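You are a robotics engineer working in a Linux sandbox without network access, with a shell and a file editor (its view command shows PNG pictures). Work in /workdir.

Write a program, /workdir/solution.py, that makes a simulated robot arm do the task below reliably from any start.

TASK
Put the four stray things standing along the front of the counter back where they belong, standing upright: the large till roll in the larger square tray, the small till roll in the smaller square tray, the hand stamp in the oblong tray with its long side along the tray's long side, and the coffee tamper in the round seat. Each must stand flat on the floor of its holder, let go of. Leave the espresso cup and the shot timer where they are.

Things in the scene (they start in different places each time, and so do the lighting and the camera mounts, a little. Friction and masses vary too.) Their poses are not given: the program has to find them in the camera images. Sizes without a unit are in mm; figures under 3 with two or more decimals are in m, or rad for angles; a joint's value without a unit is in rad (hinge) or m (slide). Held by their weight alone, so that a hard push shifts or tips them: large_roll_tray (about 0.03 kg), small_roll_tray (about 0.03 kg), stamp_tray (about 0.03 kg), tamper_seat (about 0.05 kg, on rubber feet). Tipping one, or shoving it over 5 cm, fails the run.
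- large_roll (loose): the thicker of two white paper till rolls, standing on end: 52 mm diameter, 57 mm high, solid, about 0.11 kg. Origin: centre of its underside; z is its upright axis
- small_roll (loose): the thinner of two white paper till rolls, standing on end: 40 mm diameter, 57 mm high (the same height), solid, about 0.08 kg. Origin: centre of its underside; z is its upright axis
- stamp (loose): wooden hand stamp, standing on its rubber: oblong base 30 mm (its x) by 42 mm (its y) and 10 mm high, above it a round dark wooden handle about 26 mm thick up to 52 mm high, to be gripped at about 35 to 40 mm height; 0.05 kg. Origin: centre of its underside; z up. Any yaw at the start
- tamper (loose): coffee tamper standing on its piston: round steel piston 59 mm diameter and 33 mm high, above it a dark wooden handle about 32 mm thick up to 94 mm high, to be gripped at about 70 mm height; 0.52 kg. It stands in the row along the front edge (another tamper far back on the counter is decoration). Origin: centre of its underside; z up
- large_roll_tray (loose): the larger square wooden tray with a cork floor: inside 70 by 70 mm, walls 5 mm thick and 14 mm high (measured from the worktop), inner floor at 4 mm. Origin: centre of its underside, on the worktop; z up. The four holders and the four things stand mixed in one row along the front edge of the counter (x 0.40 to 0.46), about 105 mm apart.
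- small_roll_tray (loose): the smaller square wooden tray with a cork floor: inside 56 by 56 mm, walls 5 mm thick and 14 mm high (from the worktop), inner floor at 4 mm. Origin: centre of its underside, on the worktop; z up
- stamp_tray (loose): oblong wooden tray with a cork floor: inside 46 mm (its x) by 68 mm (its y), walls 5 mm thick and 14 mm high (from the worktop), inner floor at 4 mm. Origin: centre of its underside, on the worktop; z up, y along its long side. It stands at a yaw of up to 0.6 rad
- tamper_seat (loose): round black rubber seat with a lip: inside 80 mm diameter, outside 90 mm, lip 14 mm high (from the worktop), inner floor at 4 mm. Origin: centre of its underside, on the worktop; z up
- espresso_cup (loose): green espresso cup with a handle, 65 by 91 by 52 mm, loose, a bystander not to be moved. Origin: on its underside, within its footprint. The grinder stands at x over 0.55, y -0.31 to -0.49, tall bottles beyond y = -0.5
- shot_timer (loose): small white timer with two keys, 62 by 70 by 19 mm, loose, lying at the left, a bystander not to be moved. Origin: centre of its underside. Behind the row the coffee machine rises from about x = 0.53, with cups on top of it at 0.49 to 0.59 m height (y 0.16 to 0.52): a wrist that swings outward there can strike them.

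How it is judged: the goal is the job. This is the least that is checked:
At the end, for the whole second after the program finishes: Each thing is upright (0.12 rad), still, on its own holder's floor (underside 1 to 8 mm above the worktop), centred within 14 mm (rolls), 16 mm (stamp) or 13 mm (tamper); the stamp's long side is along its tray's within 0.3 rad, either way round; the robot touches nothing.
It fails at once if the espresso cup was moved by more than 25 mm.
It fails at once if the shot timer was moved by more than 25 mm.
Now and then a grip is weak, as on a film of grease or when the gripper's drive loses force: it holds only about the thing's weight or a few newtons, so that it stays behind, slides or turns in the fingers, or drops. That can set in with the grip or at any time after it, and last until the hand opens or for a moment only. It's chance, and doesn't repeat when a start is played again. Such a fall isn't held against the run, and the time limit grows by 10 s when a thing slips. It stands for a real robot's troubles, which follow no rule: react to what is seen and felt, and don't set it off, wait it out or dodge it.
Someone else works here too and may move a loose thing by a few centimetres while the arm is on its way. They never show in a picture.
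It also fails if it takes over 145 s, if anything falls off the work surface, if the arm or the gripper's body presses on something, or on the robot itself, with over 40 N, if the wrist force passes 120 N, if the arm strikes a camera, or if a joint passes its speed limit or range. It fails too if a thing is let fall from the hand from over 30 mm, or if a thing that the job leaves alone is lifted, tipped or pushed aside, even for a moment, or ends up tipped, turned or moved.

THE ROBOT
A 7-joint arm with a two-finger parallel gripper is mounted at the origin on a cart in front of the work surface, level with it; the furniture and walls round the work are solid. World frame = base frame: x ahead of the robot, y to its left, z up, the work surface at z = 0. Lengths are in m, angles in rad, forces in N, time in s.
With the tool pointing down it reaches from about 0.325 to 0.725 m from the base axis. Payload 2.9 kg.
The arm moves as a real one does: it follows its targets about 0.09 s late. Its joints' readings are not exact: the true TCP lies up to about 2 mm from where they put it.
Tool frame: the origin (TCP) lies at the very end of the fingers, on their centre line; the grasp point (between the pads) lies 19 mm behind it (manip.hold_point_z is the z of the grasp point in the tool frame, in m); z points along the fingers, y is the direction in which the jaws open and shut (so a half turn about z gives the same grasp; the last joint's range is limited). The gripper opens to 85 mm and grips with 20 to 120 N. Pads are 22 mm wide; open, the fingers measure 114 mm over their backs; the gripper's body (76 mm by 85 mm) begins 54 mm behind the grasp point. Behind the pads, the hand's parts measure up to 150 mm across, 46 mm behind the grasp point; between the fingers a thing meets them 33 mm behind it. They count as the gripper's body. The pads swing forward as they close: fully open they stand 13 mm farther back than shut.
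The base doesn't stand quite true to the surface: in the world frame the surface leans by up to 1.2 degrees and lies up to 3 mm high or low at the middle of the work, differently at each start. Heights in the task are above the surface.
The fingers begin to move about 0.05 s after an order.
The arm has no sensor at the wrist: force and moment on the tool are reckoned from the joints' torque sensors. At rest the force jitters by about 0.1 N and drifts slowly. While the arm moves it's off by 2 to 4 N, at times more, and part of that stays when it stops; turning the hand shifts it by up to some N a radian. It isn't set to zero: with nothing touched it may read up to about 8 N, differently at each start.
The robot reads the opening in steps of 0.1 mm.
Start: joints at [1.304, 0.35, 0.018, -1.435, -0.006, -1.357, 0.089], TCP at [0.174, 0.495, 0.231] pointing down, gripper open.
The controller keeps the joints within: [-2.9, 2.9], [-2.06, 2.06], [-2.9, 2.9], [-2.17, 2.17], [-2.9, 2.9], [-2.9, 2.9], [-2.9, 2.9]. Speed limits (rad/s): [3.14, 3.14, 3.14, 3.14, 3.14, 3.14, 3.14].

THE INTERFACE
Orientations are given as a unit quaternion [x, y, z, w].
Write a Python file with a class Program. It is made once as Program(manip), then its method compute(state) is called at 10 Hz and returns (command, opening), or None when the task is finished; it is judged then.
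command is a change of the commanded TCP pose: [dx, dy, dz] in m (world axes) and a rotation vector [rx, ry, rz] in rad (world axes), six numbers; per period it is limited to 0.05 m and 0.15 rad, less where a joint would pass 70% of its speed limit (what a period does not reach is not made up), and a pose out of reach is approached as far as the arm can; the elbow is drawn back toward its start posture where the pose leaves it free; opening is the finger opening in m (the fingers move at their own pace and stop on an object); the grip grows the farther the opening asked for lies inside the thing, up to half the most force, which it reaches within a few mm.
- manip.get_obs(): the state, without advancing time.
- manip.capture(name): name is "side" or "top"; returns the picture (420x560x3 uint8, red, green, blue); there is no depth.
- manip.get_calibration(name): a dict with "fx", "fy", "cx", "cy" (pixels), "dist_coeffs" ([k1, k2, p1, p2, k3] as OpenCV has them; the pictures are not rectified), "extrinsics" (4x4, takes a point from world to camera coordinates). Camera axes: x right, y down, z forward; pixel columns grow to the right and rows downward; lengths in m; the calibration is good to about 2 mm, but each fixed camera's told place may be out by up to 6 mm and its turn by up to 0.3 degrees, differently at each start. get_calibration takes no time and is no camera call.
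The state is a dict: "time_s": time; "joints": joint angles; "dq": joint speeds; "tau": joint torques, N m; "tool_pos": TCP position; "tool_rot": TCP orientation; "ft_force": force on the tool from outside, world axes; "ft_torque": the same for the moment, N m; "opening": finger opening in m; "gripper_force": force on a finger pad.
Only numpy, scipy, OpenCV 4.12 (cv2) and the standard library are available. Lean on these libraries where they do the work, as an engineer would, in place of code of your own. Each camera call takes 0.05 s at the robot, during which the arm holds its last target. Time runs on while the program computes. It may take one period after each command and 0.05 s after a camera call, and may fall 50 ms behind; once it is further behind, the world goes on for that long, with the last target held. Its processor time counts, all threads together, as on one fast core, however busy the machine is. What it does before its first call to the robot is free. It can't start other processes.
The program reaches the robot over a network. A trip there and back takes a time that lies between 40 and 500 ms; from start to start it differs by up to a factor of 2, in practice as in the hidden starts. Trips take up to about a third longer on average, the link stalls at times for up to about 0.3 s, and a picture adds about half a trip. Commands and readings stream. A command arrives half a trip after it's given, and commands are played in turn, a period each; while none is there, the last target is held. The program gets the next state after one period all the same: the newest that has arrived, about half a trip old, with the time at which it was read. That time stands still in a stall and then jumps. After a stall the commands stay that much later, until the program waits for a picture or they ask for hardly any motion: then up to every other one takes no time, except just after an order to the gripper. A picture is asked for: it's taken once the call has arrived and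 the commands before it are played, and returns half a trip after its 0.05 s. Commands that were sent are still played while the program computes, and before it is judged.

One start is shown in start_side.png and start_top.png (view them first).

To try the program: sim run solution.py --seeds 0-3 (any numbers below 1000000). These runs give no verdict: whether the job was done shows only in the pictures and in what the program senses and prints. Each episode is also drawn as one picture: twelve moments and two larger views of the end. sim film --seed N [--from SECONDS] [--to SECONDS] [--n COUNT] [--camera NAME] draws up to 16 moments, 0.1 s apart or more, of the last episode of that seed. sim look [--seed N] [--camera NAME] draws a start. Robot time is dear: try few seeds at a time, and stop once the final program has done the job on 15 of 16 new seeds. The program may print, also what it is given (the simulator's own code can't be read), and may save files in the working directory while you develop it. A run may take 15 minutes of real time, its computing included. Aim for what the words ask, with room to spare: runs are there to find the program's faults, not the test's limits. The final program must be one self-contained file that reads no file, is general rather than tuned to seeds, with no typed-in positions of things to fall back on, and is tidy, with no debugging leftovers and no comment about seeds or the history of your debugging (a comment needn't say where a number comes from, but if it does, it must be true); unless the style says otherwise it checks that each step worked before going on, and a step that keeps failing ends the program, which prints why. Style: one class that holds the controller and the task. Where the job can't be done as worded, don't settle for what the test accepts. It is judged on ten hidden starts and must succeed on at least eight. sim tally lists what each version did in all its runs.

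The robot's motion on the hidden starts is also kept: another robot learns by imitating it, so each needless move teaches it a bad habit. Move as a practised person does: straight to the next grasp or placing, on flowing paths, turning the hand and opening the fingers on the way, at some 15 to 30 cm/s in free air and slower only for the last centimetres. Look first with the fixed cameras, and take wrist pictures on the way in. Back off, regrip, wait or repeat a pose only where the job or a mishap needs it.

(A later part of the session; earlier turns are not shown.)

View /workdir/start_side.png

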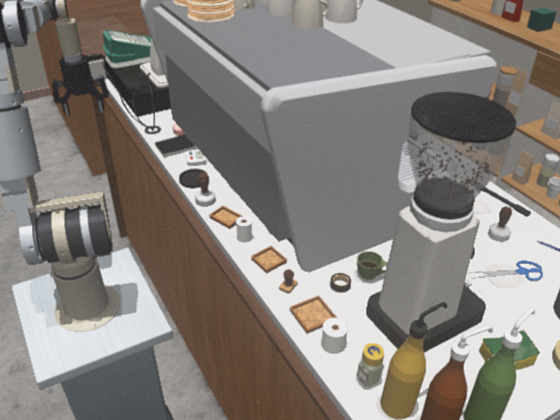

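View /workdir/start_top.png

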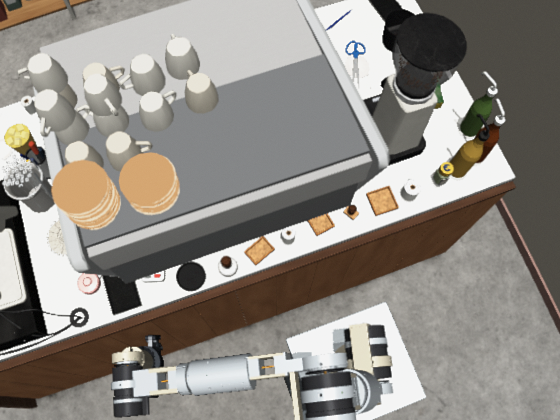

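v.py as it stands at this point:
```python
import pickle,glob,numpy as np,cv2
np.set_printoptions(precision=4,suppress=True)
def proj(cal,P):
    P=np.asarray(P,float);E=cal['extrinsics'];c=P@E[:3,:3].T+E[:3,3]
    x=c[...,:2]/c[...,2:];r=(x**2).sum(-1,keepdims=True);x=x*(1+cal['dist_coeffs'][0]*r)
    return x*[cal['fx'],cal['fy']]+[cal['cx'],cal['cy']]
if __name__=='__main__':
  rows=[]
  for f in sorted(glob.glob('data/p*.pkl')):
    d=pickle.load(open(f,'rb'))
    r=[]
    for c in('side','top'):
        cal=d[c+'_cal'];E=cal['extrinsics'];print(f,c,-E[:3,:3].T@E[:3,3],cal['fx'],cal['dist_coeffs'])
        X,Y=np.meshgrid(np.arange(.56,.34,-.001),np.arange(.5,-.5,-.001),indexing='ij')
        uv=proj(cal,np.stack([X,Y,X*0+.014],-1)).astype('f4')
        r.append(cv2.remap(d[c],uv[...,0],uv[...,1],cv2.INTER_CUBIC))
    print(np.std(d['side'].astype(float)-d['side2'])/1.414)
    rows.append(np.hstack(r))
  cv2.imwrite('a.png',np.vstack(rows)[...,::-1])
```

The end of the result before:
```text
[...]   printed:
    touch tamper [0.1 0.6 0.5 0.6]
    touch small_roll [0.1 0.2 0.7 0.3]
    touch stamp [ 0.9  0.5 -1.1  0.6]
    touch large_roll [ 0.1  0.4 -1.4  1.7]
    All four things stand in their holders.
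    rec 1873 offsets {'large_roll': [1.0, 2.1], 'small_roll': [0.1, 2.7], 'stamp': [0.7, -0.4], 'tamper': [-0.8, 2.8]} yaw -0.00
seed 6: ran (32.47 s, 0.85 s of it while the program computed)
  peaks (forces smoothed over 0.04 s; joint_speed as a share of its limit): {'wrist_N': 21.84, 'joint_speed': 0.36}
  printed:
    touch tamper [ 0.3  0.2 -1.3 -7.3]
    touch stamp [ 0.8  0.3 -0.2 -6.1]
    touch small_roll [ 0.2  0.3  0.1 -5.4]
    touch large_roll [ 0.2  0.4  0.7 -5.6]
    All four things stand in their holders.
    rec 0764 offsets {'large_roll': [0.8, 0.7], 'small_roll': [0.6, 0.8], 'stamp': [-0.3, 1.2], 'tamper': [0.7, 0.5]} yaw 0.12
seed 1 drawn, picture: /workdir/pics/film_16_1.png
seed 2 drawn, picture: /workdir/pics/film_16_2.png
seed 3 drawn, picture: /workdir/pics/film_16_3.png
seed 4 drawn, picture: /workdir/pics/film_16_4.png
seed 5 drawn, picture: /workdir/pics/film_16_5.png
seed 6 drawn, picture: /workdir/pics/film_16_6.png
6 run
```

```bash
cd /workdir; python3 replay.py 1817 n | grep -v cpu
```

View /workdir/a.png

```text
look 2.8 [ 426.5   45.9  123.2 1000. ]
    large_roll_tray here [ 0.2 -0.7] m 0.94 sh 0.89 g 506 yaw 0.03/0.02  
    small_roll_tray here [-0.3  0.3] m 1.03 sh 1.00 g 415 yaw -0.19/-0.19  
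         stamp_tray here [ 0.7 -1.1] m 0.99 sh 0.71 g 303 yaw 0.02/0.01  
        tamper_seat here [ 0.  -0.2] m 0.88 sh 0.97 g 286 yaw 0.00/0.00  
         large_roll here [-0.3  0.2] m 1.17 sh 1.00 g 19 yaw 0.00/0.00  
         small_roll here [0.  0.6] m 1.09 sh 1.00 g 97 yaw 0.00/0.00  
              stamp here [-0.1 -0.1] m 0.88 sh 1.00 g 150 yaw 0.85/0.83  
             tamper here [-0.9 -1.6] m 1.02 sh 1.00 g 148 yaw 0.00/0.00  
look 6.7 [ 445.6 -273.    89.1  901.3]
    large_roll_tray here [-0.5  0. ] m 1.01 sh 1.00 g 612 yaw 0.02/0.02  
    small_roll_tray here [ 0.9 -0.1] m 1.05 sh 0.80 g 338 yaw -0.18/-0.19  
         stamp_tray here [ 0.7 -1.1] m 0.99 sh 0.71 g 304 yaw 0.02/0.01  
        tamper_seat here [1.7 1.4] m 0.40 sh 0.56 g 75 yaw 0.00/0.00 best [ 7.3 13.8] m 0.61 g 90 
The tamper_seat has moved. 6.9583 [ 7.4 13.9 -0.1] [ 445.6 -273.    89.1  901.3]
         large_roll here [-12.5  20.5] m 1.07 sh 1.00 g 30 yaw 0.00/0.00 best [-12.5  21.7] m 1.16 g 38 
The large_roll has moved. 6.9583 [-12.4  21.8  -0.1] [ 445.6 -273.    89.1  901.3]
         small_roll here [0.  0.6] m 1.08 sh 1.00 g 96 yaw 0.00/0.00  
              stamp here [-0.2 -0.7] m 0.85 sh 0.88 g 128 yaw 0.84/0.83  
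             tamper here [2.9 5.6] m 0.70 sh 0.66 g 125 yaw 0.00/0.00  HELD
touch tamper [ 0.4 -0.2  7.6  7. ]
look 9.7 [ 444.3 -169.2   82.  1212.8]
    large_roll_tray here [-0.5  0. ] m 1.01 sh 1.00 g 612 yaw 0.02/0.02  
    small_roll_tray here [ 0.2 -0.8] m 0.99 sh 0.57 g 226 yaw -0.20/-0.19  
         stamp_tray here [ 0.7 -1.1] m 0.99 sh 0.71 g 304 yaw 0.02/0.01  
        tamper_seat here [ -7.3 -14.3] m 0.87 sh 0.32 g 94 yaw 0.00/0.00  
The tamper_seat has moved. 9.9417 [ -7.3 -14.3   0. ] [ 444.3 -169.2   82.  1212.8]
         large_roll here [-0.   0.5] m 1.13 sh 1.00 g 71 yaw 0.00/0.00  
         small_roll here [0.  0.5] m 1.08 sh 1.00 g 96 yaw 0.00/0.00  
              stamp here [-0.3  0.1] m 0.90 sh 1.00 g 154 yaw 0.83/0.83  
             tamper here [-5.4 -9.1] m 0.55 sh 0.99 g 139 yaw -0.09/-0.09  handled
look 14.6 [415.8 345.9  52.8 489.9]
    large_roll_tray here [-0.5  0.1] m 1.01 sh 1.00 g 611 yaw 0.02/0.02  
    small_roll_tray here [-0.2  0.4] m 1.01 sh 1.00 g 412 yaw -0.19/-0.19  
         stamp_tray here [-0.3 -2.1] m 0.72 sh 0.61 g 188 yaw 0.02/0.01  
         large_roll here [-0.1 -0.1] m 1.11 sh 1.00 g 69 yaw 0.00/0.00  
         small_roll here [-0.1  0.9] m 1.09 sh 1.00 g 99 yaw 0.00/0.00  
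             tamper here [-0.9 -2.1] m 0.49 sh 0.99 g 126 yaw -0.09/-0.09  
              stamp here [ -0.4 -17.1] m 0.42 sh 0.11 g 7 yaw -0.17/0.01  HELD
touch stamp [ 0.8  1.1  6.7 14. ]
look 17.5 [416.6 347.   90.  807. ]
    large_roll_tray here [-0.6  0.1] m 1.00 sh 1.00 g 611 yaw 0.02/0.02  
    small_roll_tray here [-0.2  0.4] m 1.01 sh 1.00 g 412 yaw -0.19/-0.19  
         stamp_tray here [-0.3 -2. ] m 0.82 sh 0.35 g 123 yaw 0.03/0.01  
         large_roll here [-0.1 -0. ] m 1.11 sh 1.00 g 69 yaw 0.00/0.00  
         small_roll here [-0.   1.2] m 1.08 sh 1.00 g 99 yaw 0.00/0.00  
              stamp here [ -2.1 -17.5] m 0.96 sh 0.97 g 64 yaw 0.46/0.02  handled
The stamp has moved. 17.8083 [ 1.6 -7.9 -6.6] [416.6 347.   90.  807. ]
             tamper here [-0.9 -1.9] m 0.49 sh 0.99 g 125 yaw -0.09/-0.09  
look 20.7 [415.5 345.6  52.6 575.1]
    large_roll_tray here [-0.5  0.1] m 1.01 sh 1.00 g 612 yaw 0.02/0.02  
    small_roll_tray here [-0.2  0.4] m 1.01 sh 1.00 g 413 yaw -0.19/-0.19  
         stamp_tray here [-0.3 -1.8] m 0.72 sh 0.63 g 196 yaw 0.03/0.01  
         large_roll here [-0.1 -0. ] m 1.12 sh 1.00 g 69 yaw 0.00/0.00  
         small_roll here [-0.1  0.9] m 1.10 sh 1.00 g 99 yaw 0.00/0.00  
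             tamper here [-0.9 -2. ] m 0.49 sh 0.99 g 124 yaw -0.09/-0.09  
              stamp here [12.  6.] m 0.43 sh 0.03 g 3 yaw -0.41/0.01  HELD
touch stamp [-0.2  0.8  7.6 11.7]
look 23.1 [415.5 346.6  90.8 805.8]
    large_roll_tray here [-0.5  0.1] m 1.01 sh 1.00 g 613 yaw 0.02/0.02  
    small_roll_tray here [-0.3  0.4] m 1.01 sh 1.00 g 412 yaw -0.19/-0.19  
         stamp_tray here [6.5 0.3] m 0.79 sh 0.30 g 104 yaw 0.07/0.01  
         large_roll here [-0.1 -0. ] m 1.12 sh 1.00 g 69 yaw 0.00/0.00  
         small_roll here [-0.2  1.3] m 1.07 sh 1.00 g 99 yaw 0.00/0.00  
              stamp here [-5.2 -2.8] m 0.86 sh 0.99 g 75 yaw 0.39/0.02  handled
             tamper here [-0.6 -1.9] m 0.49 sh 0.99 g 126 yaw -0.09/-0.09  
The grasp of the stamp is 15 mm wide.
look 26.2 [ 412.3  344.6   89.8 1089.3]
    large_roll_tray here [-0.5  0.1] m 1.01 sh 1.00 g 613 yaw 0.02/0.02  
    small_roll_tray here [-0.2  0.4] m 1.01 sh 1.00 g 413 yaw -0.19/-0.19  
         large_roll here [-0.1 -0. ] m 1.11 sh 1.00 g 69 yaw 0.00/0.00  
         small_roll here [-0.3  1.1] m 1.07 sh 1.00 g 100 yaw 0.00/0.00  
              stamp here [ 5.6 -0.9] m 0.83 sh 0.99 g 72 yaw 0.77/0.39  
             tamper here [-0.7 -2.1] m 0.49 sh 0.99 g 125 yaw -0.09/-0.09  
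The grasp of the stamp is 15 mm wide.
Stopped: the stamp is not in its holder after 4 attempts
[-0.3 -3.3 -0.2  2.1  0.5 -2.8  0.9  2.8  1.3  1.4 -1.1  1.6  0.3  1.5 -8.7]
```

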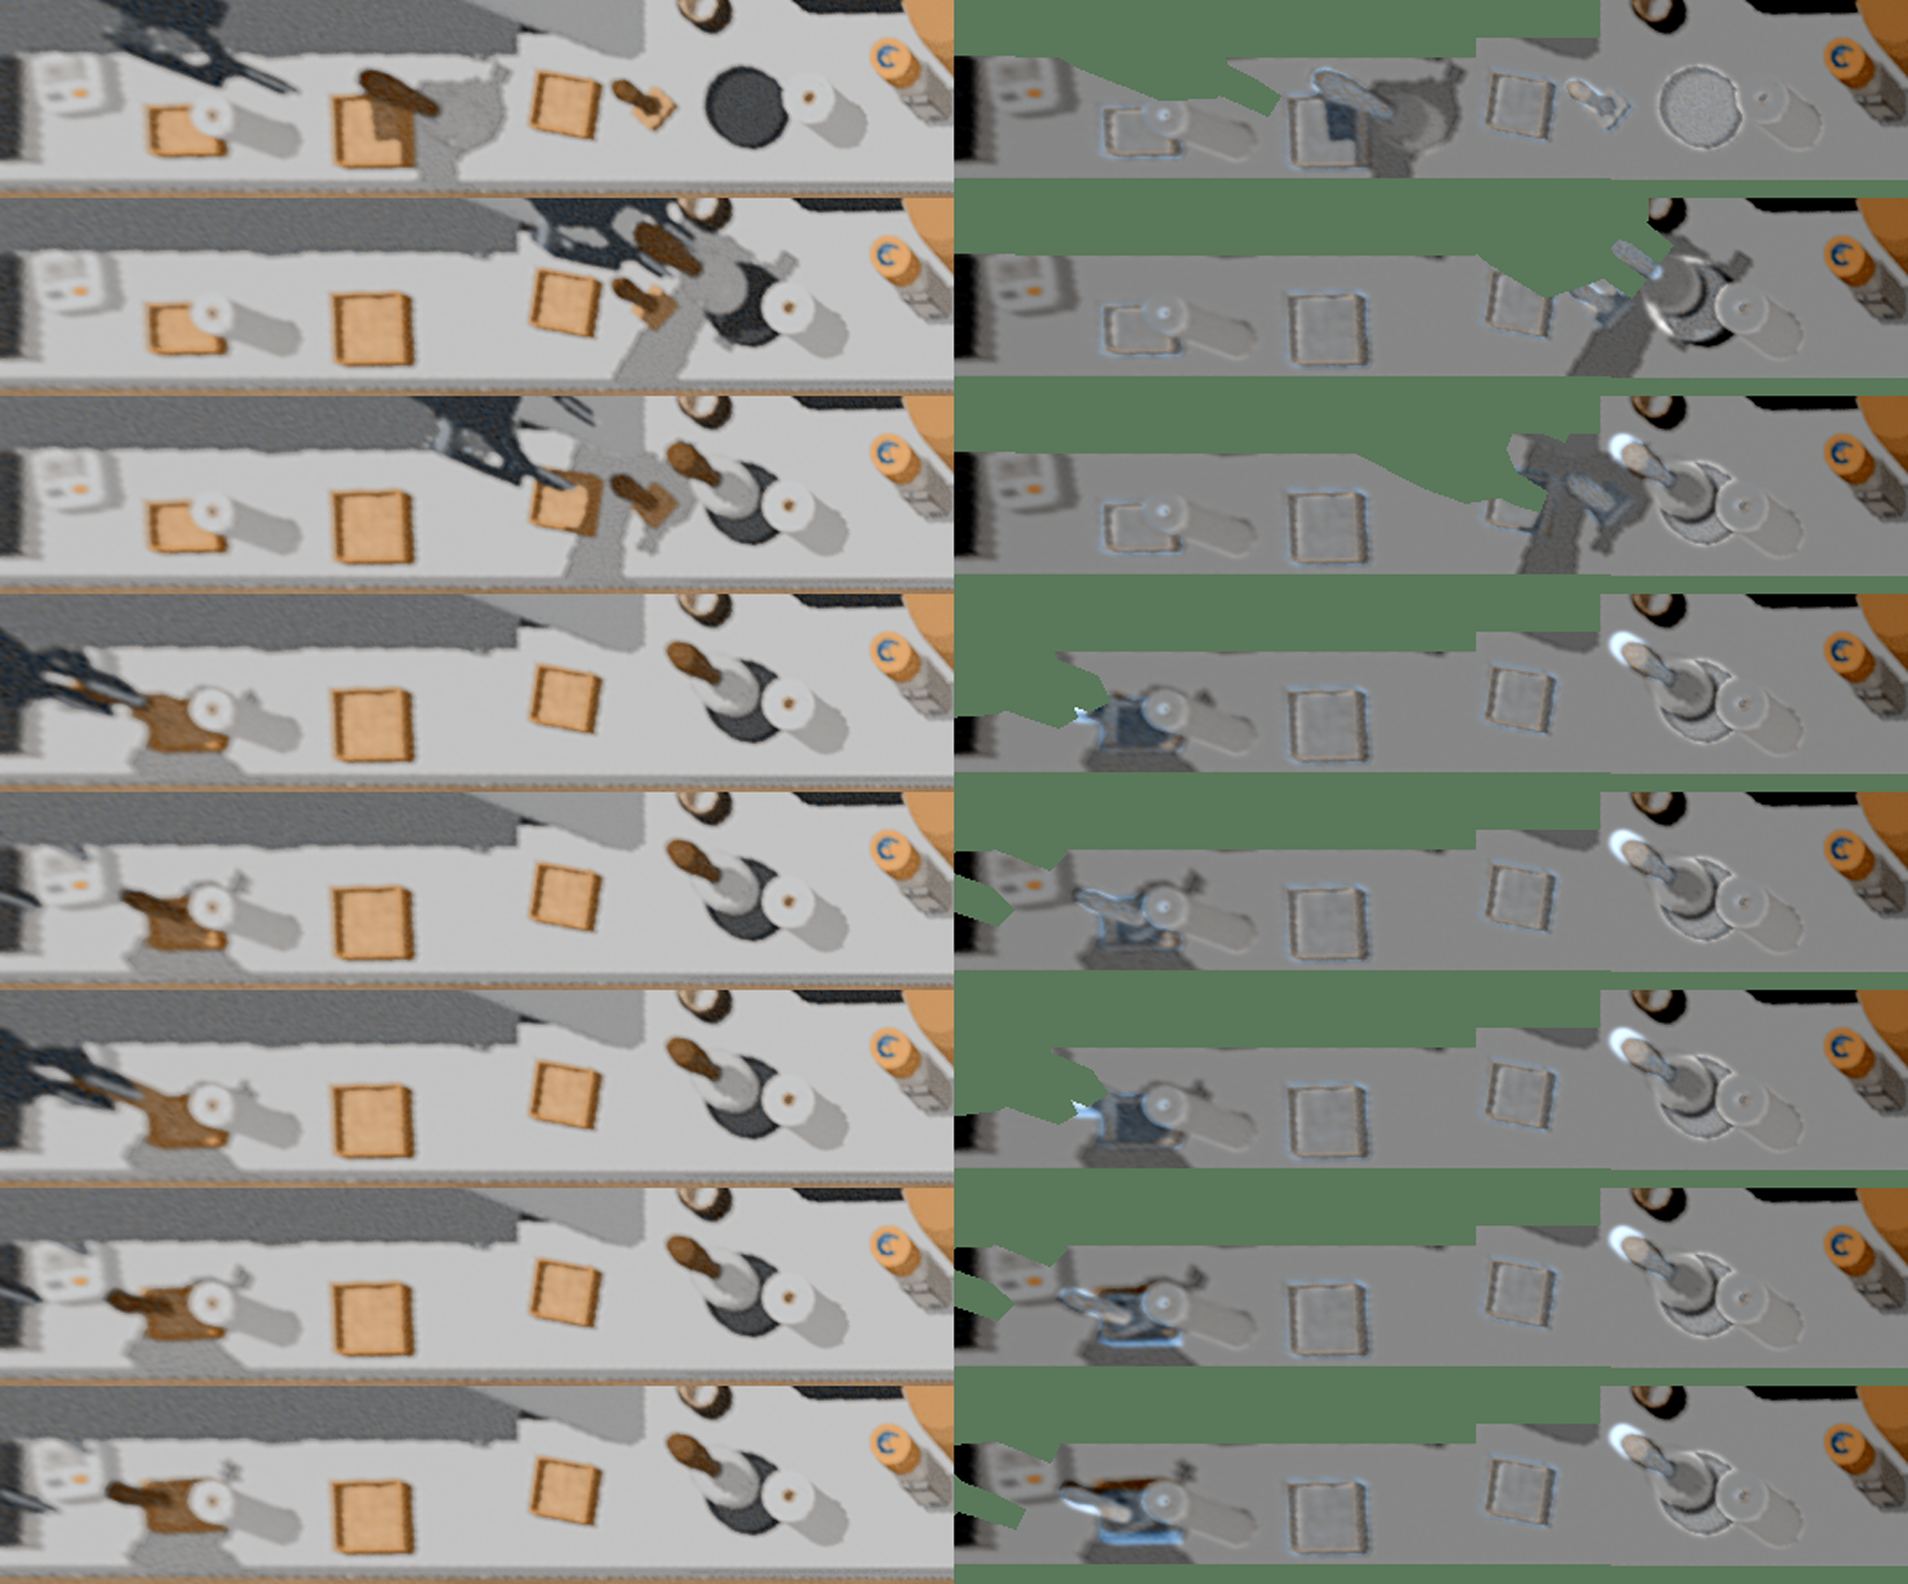

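```bash
cd /workdir; cat > t3.py <<'E'
from v import *
from scipy.optimize import least_squares
l,p=pickle.load(open('data/m1.pkl','rb'));d=p[1]
def tri(a,b):
    r=least_squares(lambda P:np.r_[proj(d['side_cal'],P)-a,proj(d['top_cal'],P)-b],[.4,0,.1]);return r.x,r.fun
f=lambda x,y:np.array([x,y])/1.7
print('wrist cap',tri(f(262,93),f(1378-952,425)),d['state']['tool_pos'])
def onz(c,uv,z): return least_squares(lambda P:proj(d[c+'_cal'],[*P,z])-uv,[.4,0]).x
for uv in [(470,645),(300,690)]: print('saucer front',onz('top',np.array(uv)/3,.5))
for uv in [(460,545),(255,565)]: print('saucer top centre',onz('top',np.array(uv)/3,.56))
for uv in [(1340,455),(1335,495),(1375,430),(1318,482)]: print('wrist',onz('top',f(uv[0]-952,uv[1]),.46))
for fn in glob.glob('data/r*.pkl'):
    r=pickle.load(open(fn,'rb'));L=r['log'];o={}
    for i,(st,p,op,h) in enumerate(L):
        if h: o.setdefault(h,[]).append((st['opening']*1000,st['gripper_force']))
    print(fn,{k:np.r_[np.min(v,0),np.max(v,0)].round(1).tolist() for k,v in o.items()},'maxz',max(p[2] for s,p,_,_ in L if p[0]>.39).round(3))
E
python3 t3.py; python3 replay.py 5862 l 3.5 5; python3 replay.py 1817 l 5.4 9
```

```text
wrist cap (array([0.311 , 0.1969, 0.4743]), array([ 2.0633, -0.9657,  0.3333,  2.1312])) [0.3119 0.1992 0.1602]
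saucer front [0.4551 0.3623]
saucer front [0.4663 0.4895]
saucer top centre [0.5045 0.3422]
saucer top centre [0.543  0.4847]
wrist [0.2996 0.2541]
wrist [0.2528 0.2771]
wrist [0.3149 0.2011]
wrist [0.2762 0.2918]
data/r5862.pkl {'stamp': [23.6, 58.7, 23.6, 59.4], 'large_roll': [50.7, 62.5, 50.7, 63.8], 'small_roll': [38.8, 60.3, 38.8, 60.7], 'tamper': [29.8, 58.8, 29.8, 60.4]} maxz 0.151
data/r0764.pkl {'tamper': [30.2, 58.7, 30.2, 60.5], 'stamp': [23.8, 58.5, 23.8, 59.5], 'small_roll': [38.9, 60.2, 38.9, 61.3], 'large_roll': [50.8, 62.4, 50.9, 63.1]} maxz 0.14
data/r1873.pkl {'tamper': [30.0, 58.2, 30.1, 60.2], 'small_roll': [38.8, 60.2, 38.8, 61.0], 'stamp': [23.6, 58.6, 23.6, 59.8], 'large_roll': [50.7, 62.4, 50.8, 63.1]} maxz 0.144
data/r5401.pkl {'small_roll': [38.9, 60.2, 38.9, 61.1], 'tamper': [29.9, 58.9, 29.9, 60.3], 'stamp': [23.8, 58.6, 23.8, 59.5], 'large_roll': [50.8, 62.4, 50.8, 62.8]} maxz 0.141
data/r1817.pkl {'tamper': [29.8, 58.4, 29.9, 60.5], 'stamp': [21.3, 54.1, 23.2, 59.8]} maxz 0.135
data/r7346.pkl {'large_roll': [50.8, 62.3, 50.9, 63.5], 'tamper': [29.9, 58.9, 30.0, 60.5], 'small_roll': [38.9, 60.2, 38.9, 60.5], 'stamp': [23.8, 58.7, 23.8, 59.4]} maxz 0.136
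data/r6825.pkl {'tamper': [30.0, 58.4, 30.0, 60.2], 'stamp': [23.8, 58.4, 23.8, 59.6], 'small_roll': [38.9, 60.2, 38.9, 60.6], 'large_roll': [50.9, 62.4, 50.9, 62.7]} maxz 0.141
3.58 cmd [ 439.9   46.8   53.  1413.4] 62 meas [442.8  50.9  80.8] op 62.0 gf 0.0 [ 0.6 -0.8  0.6] None
3.68 cmd [ 439.9   46.8   45.5 1413.6] 62 meas [442.1  49.5  72.8] op 62.0 gf 0.0 [ 0.3 -1.  -0.7] None
3.77 cmd [ 439.9   46.8   37.9 1413.7] 62 meas [441.   48.3  62.3] op 62.0 gf 0.0 [-0.2 -0.2 -0.4] None
3.88 cmd [ 439.9   46.8   30.4 1413.7] 62 meas [440.5  47.2  51.8] op 62.0 gf 0.0 [ 0.2 -0.2 -0.9] None
3.97 cmd [ 439.9   46.8   23.1 1413.7] 62 meas [440.5  46.7  45.2] op 62.0 gf 0.0 [ 0.3 -0.4 -1.1] None
4.08 cmd [ 439.9   46.8   19.9 1413.7] 62 meas [440.5  46.3  37. ] op 62.0 gf 0.0 [ 1.6 -0.9 -0.4] None
4.18 cmd [ 439.9   46.8   19.9 1413.7] 10 meas [440.2  46.7  28.8] op 62.0 gf 0.0 [-0.9 -0.8 -0.1] None
4.29 cmd [ 439.9   46.8   19.9 1413.7] 10 meas [439.8  46.8  22.5] op 62.0 gf 0.0 [ 0.6 -0.1 -1. ] None
4.38 cmd [ 439.9   46.8   19.9 1413.7] 10 meas [439.8  46.9  20.4] op 55.0 gf 0.0 [ 1.7 -0.4 -0.7] None
4.48 cmd [ 439.9   46.8   19.9 1413.7] 10 meas [439.9  47.3  20.1] op 40.0 gf 0.0 [ 1.9  0.  -0.5] None
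4.58 cmd [ 439.9   46.8   19.9 1413.7] 10 meas [439.5  47.6  19.8] op 25.1 gf 18.2 [1.5 1.  7.3] None
4.68 cmd [ 439.9   46.8   19.9 1413.7] 10 meas [439.5  47.7  20. ] op 23.6 gf 58.4 [ 1.3 -0.2 10. ] None
4.73 cmd [ 439.9   46.8   19.9 1413.7] 10 meas [439.6  47.7  20. ] op 23.6 gf 58.4 [ 1.5  0.3 10.7] None
4.73 cmd [ 439.9   46.8   19.9 1413.7] 10 meas [439.6  47.7  20. ] op 23.6 gf 58.4 [ 1.5  0.3 10.7] None
4.98 cmd [ 439.9   46.8   23.4 1413.5] 10 meas [439.6  47.7  20. ] op 23.6 gf 59.0 [-0.4  0.6 16.8] stamp
5.42 cmd [432.1 -48.2 110.6 900.4] 16 meas [427.   27.   91.2] op 29.8 gf 59.9 [ 1.1  0.8 -5.5] tamper
5.50 cmd [433.5 -71.7 116.4 900.5] 16 meas [428.    9.7  95.9] op 29.8 gf 59.8 [ 1.   0.6 -6.6] tamper
5.62 cmd [434.9 -95.3 122.1 900.6] 16 meas [429.8 -17.5 102.6] op 29.8 gf 59.8 [ 1.5  0.2 -6.5] tamper
5.71 cmd [ 436.4 -119.2  126.   900.7] 16 meas [431.2 -39.3 108. ] op 29.8 gf 59.8 [ 1.9  1.1 -5.1] tamper
5.81 cmd [ 437.8 -143.4  126.8  900.8] 16 meas [432.8 -63.  114.5] op 29.8 gf 59.8 [ 1.5  0.6 -5.2] tamper
5.92 cmd [ 439.3 -167.6  126.8  900.9] 16 meas [435.1 -88.8 122.7] op 29.8 gf 59.9 [-0.3  0.9 -6. ] tamper
6.00 cmd [ 440.7 -191.9  126.8  901. ] 16 meas [ 436.6 -109.   126.9] op 29.8 gf 59.9 [ 0.5  1.7 -5.4] tamper
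6.12 cmd [ 442.1 -214.7  125.6  901.1] 16 meas [ 438.  -138.1  129.2] op 29.8 gf 59.8 [ 0.6  1.5 -5.2] tamper
6.22 cmd [ 443.1 -232.1  119.7  901.2] 16 meas [ 438.8 -163.5  129.6] op 29.8 gf 59.9 [-0.   0.3 -5.5] tamper
6.30 cmd [ 444.2 -249.7  107.4  901.2] 16 meas [ 439.6 -184.3  129.7] op 29.8 gf 59.8 [ 1.7 -0.  -4.9] tamper
6.41 cmd [ 445.  -262.6   97.3  901.3] 16 meas [ 441.2 -209.3  128.7] op 29.8 gf 59.9 [ 1.1  0.4 -4.1] tamper
6.53 cmd [ 445.4 -270.4   91.2  901.3] 16 meas [ 440.6 -232.7  122.8] op 29.8 gf 59.9 [ 0.1  0.8 -3.7] tamper
6.62 cmd [ 445.6 -273.    89.1  901.3] 16 meas [ 440.7 -248.8  112.6] op 29.8 gf 59.8 [ 2.4  0.3 -4.6] tamper
6.72 cmd [ 446.5 -271.3   89.   888.9] 16 meas [ 440.3 -263.9  102.4] op 29.8 gf 59.8 [ 0.8 -1.1 -5.8] tamper
7.12 cmd [ 448.6 -267.3   88.3  860.7] 16 meas [ 445.7 -272.1   90. ] op 29.8 gf 59.9 [ 0.1 -1.4 -5.3] tamper
7.24 cmd [ 450.7 -263.4   86.2  833.1] 16 meas [ 447.6 -269.3   89.7] op 29.8 gf 59.9 [ 1.1 -1.4 -5.6] tamper
7.32 cmd [ 452.2 -260.6   80.7  813.2] 16 meas [ 448.8 -267.9   89.4] op 29.8 gf 59.9 [ 0.5 -0.2 -6.2] tamper
7.44 cmd [ 452.8 -259.6   73.2  805.5] 16 meas [ 450.  -267.4   89.3] op 29.8 gf 59.8 [-1.1 -1.  -6.2] tamper
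7.54 cmd [ 452.9 -259.3   68.4  803.9] 16 meas [ 453.  -265.7   88.1] op 29.8 gf 59.9 [ 0.5 -0.7 -4.7] tamper
7.64 cmd [ 452.9 -259.3   65.   803.3] 16 meas [ 455.4 -261.9   82.8] op 29.8 gf 59.9 [ 1.1 -1.  -4.6] tamper
7.74 cmd [ 453.  -259.2   61.6  802.9] 16 meas [ 455.3 -258.2   74.9] op 29.8 gf 59.8 [ 0.9 -0.6 -5.8] tamper
7.84 cmd [ 453.  -259.2   59.   802.7] 16 meas [ 454.8 -257.6   69.7] op 29.8 gf 59.8 [ 1.2 -0.3 -5.5] tamper
7.95 cmd [ 454.4 -257.6   66.5  808.3] 16 meas [ 454.4 -257.6   65.5] op 29.8 gf 60.5 [ 1.8 -0.1 -0.8] tamper
8.04 cmd [ 454.4 -257.6   66.5  808.3] 56 meas [ 453.4 -259.4   64.6] op 29.8 gf 61.2 [-1.4 -0.  13.1] None
8.12 cmd [ 454.4 -257.6   66.5  808.3] 56 meas [ 451.9 -261.5   63.8] op 29.8 gf 61.4 [-4.   1.1 16.5] None
8.23 cmd [ 454.4 -257.6   66.5  808.3] 56 meas [ 451.2 -262.1   63.7] op 31.2 gf 0.3 [-0.  -1.1  0.7] None
8.34 cmd [ 454.4 -257.6   66.5  808.3] 56 meas [ 454.  -258.7   63.4] op 46.8 gf 0.0 [ 0.3 -1.5  0.2] None
8.43 cmd [ 454.4 -257.6   70.1  808.3] 56 meas [ 455.9 -255.7   64.2] op 55.9 gf 0.0 [ 1.2 -0.6 -0.3] None
8.54 cmd [ 454.4 -257.6   80.4  808.3] 56 meas [ 455.6 -257.1   65.7] op 56.0 gf 0.0 [ 0.8 -0.8 -1. ] None
8.64 cmd [ 454.4 -257.5   97.6  808.8] 56 meas [ 455.  -257.    66.5] op 56.0 gf 0.0 [ 0.8  0.1 -1.9] None
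8.74 cmd [ 454.2 -256.2  112.7  815. ] 56 meas [ 453.5 -256.7   69.8] op 56.0 gf 0.0 [ 0.5  0.9 -1.5] None
8.82 cmd [ 453.7 -251.9  120.4  834.3] 62 meas [ 451.1 -255.7   75.4] op 56.0 gf 0.0 [ 0.8 -0.1 -2.3] None
8.94 cmd [ 452.7 -243.   123.4  875.3] 62 meas [ 451.9 -256.1   94.7] op 56.0 gf 0.0 [ 1.6 -0.1 -0.8] None
```

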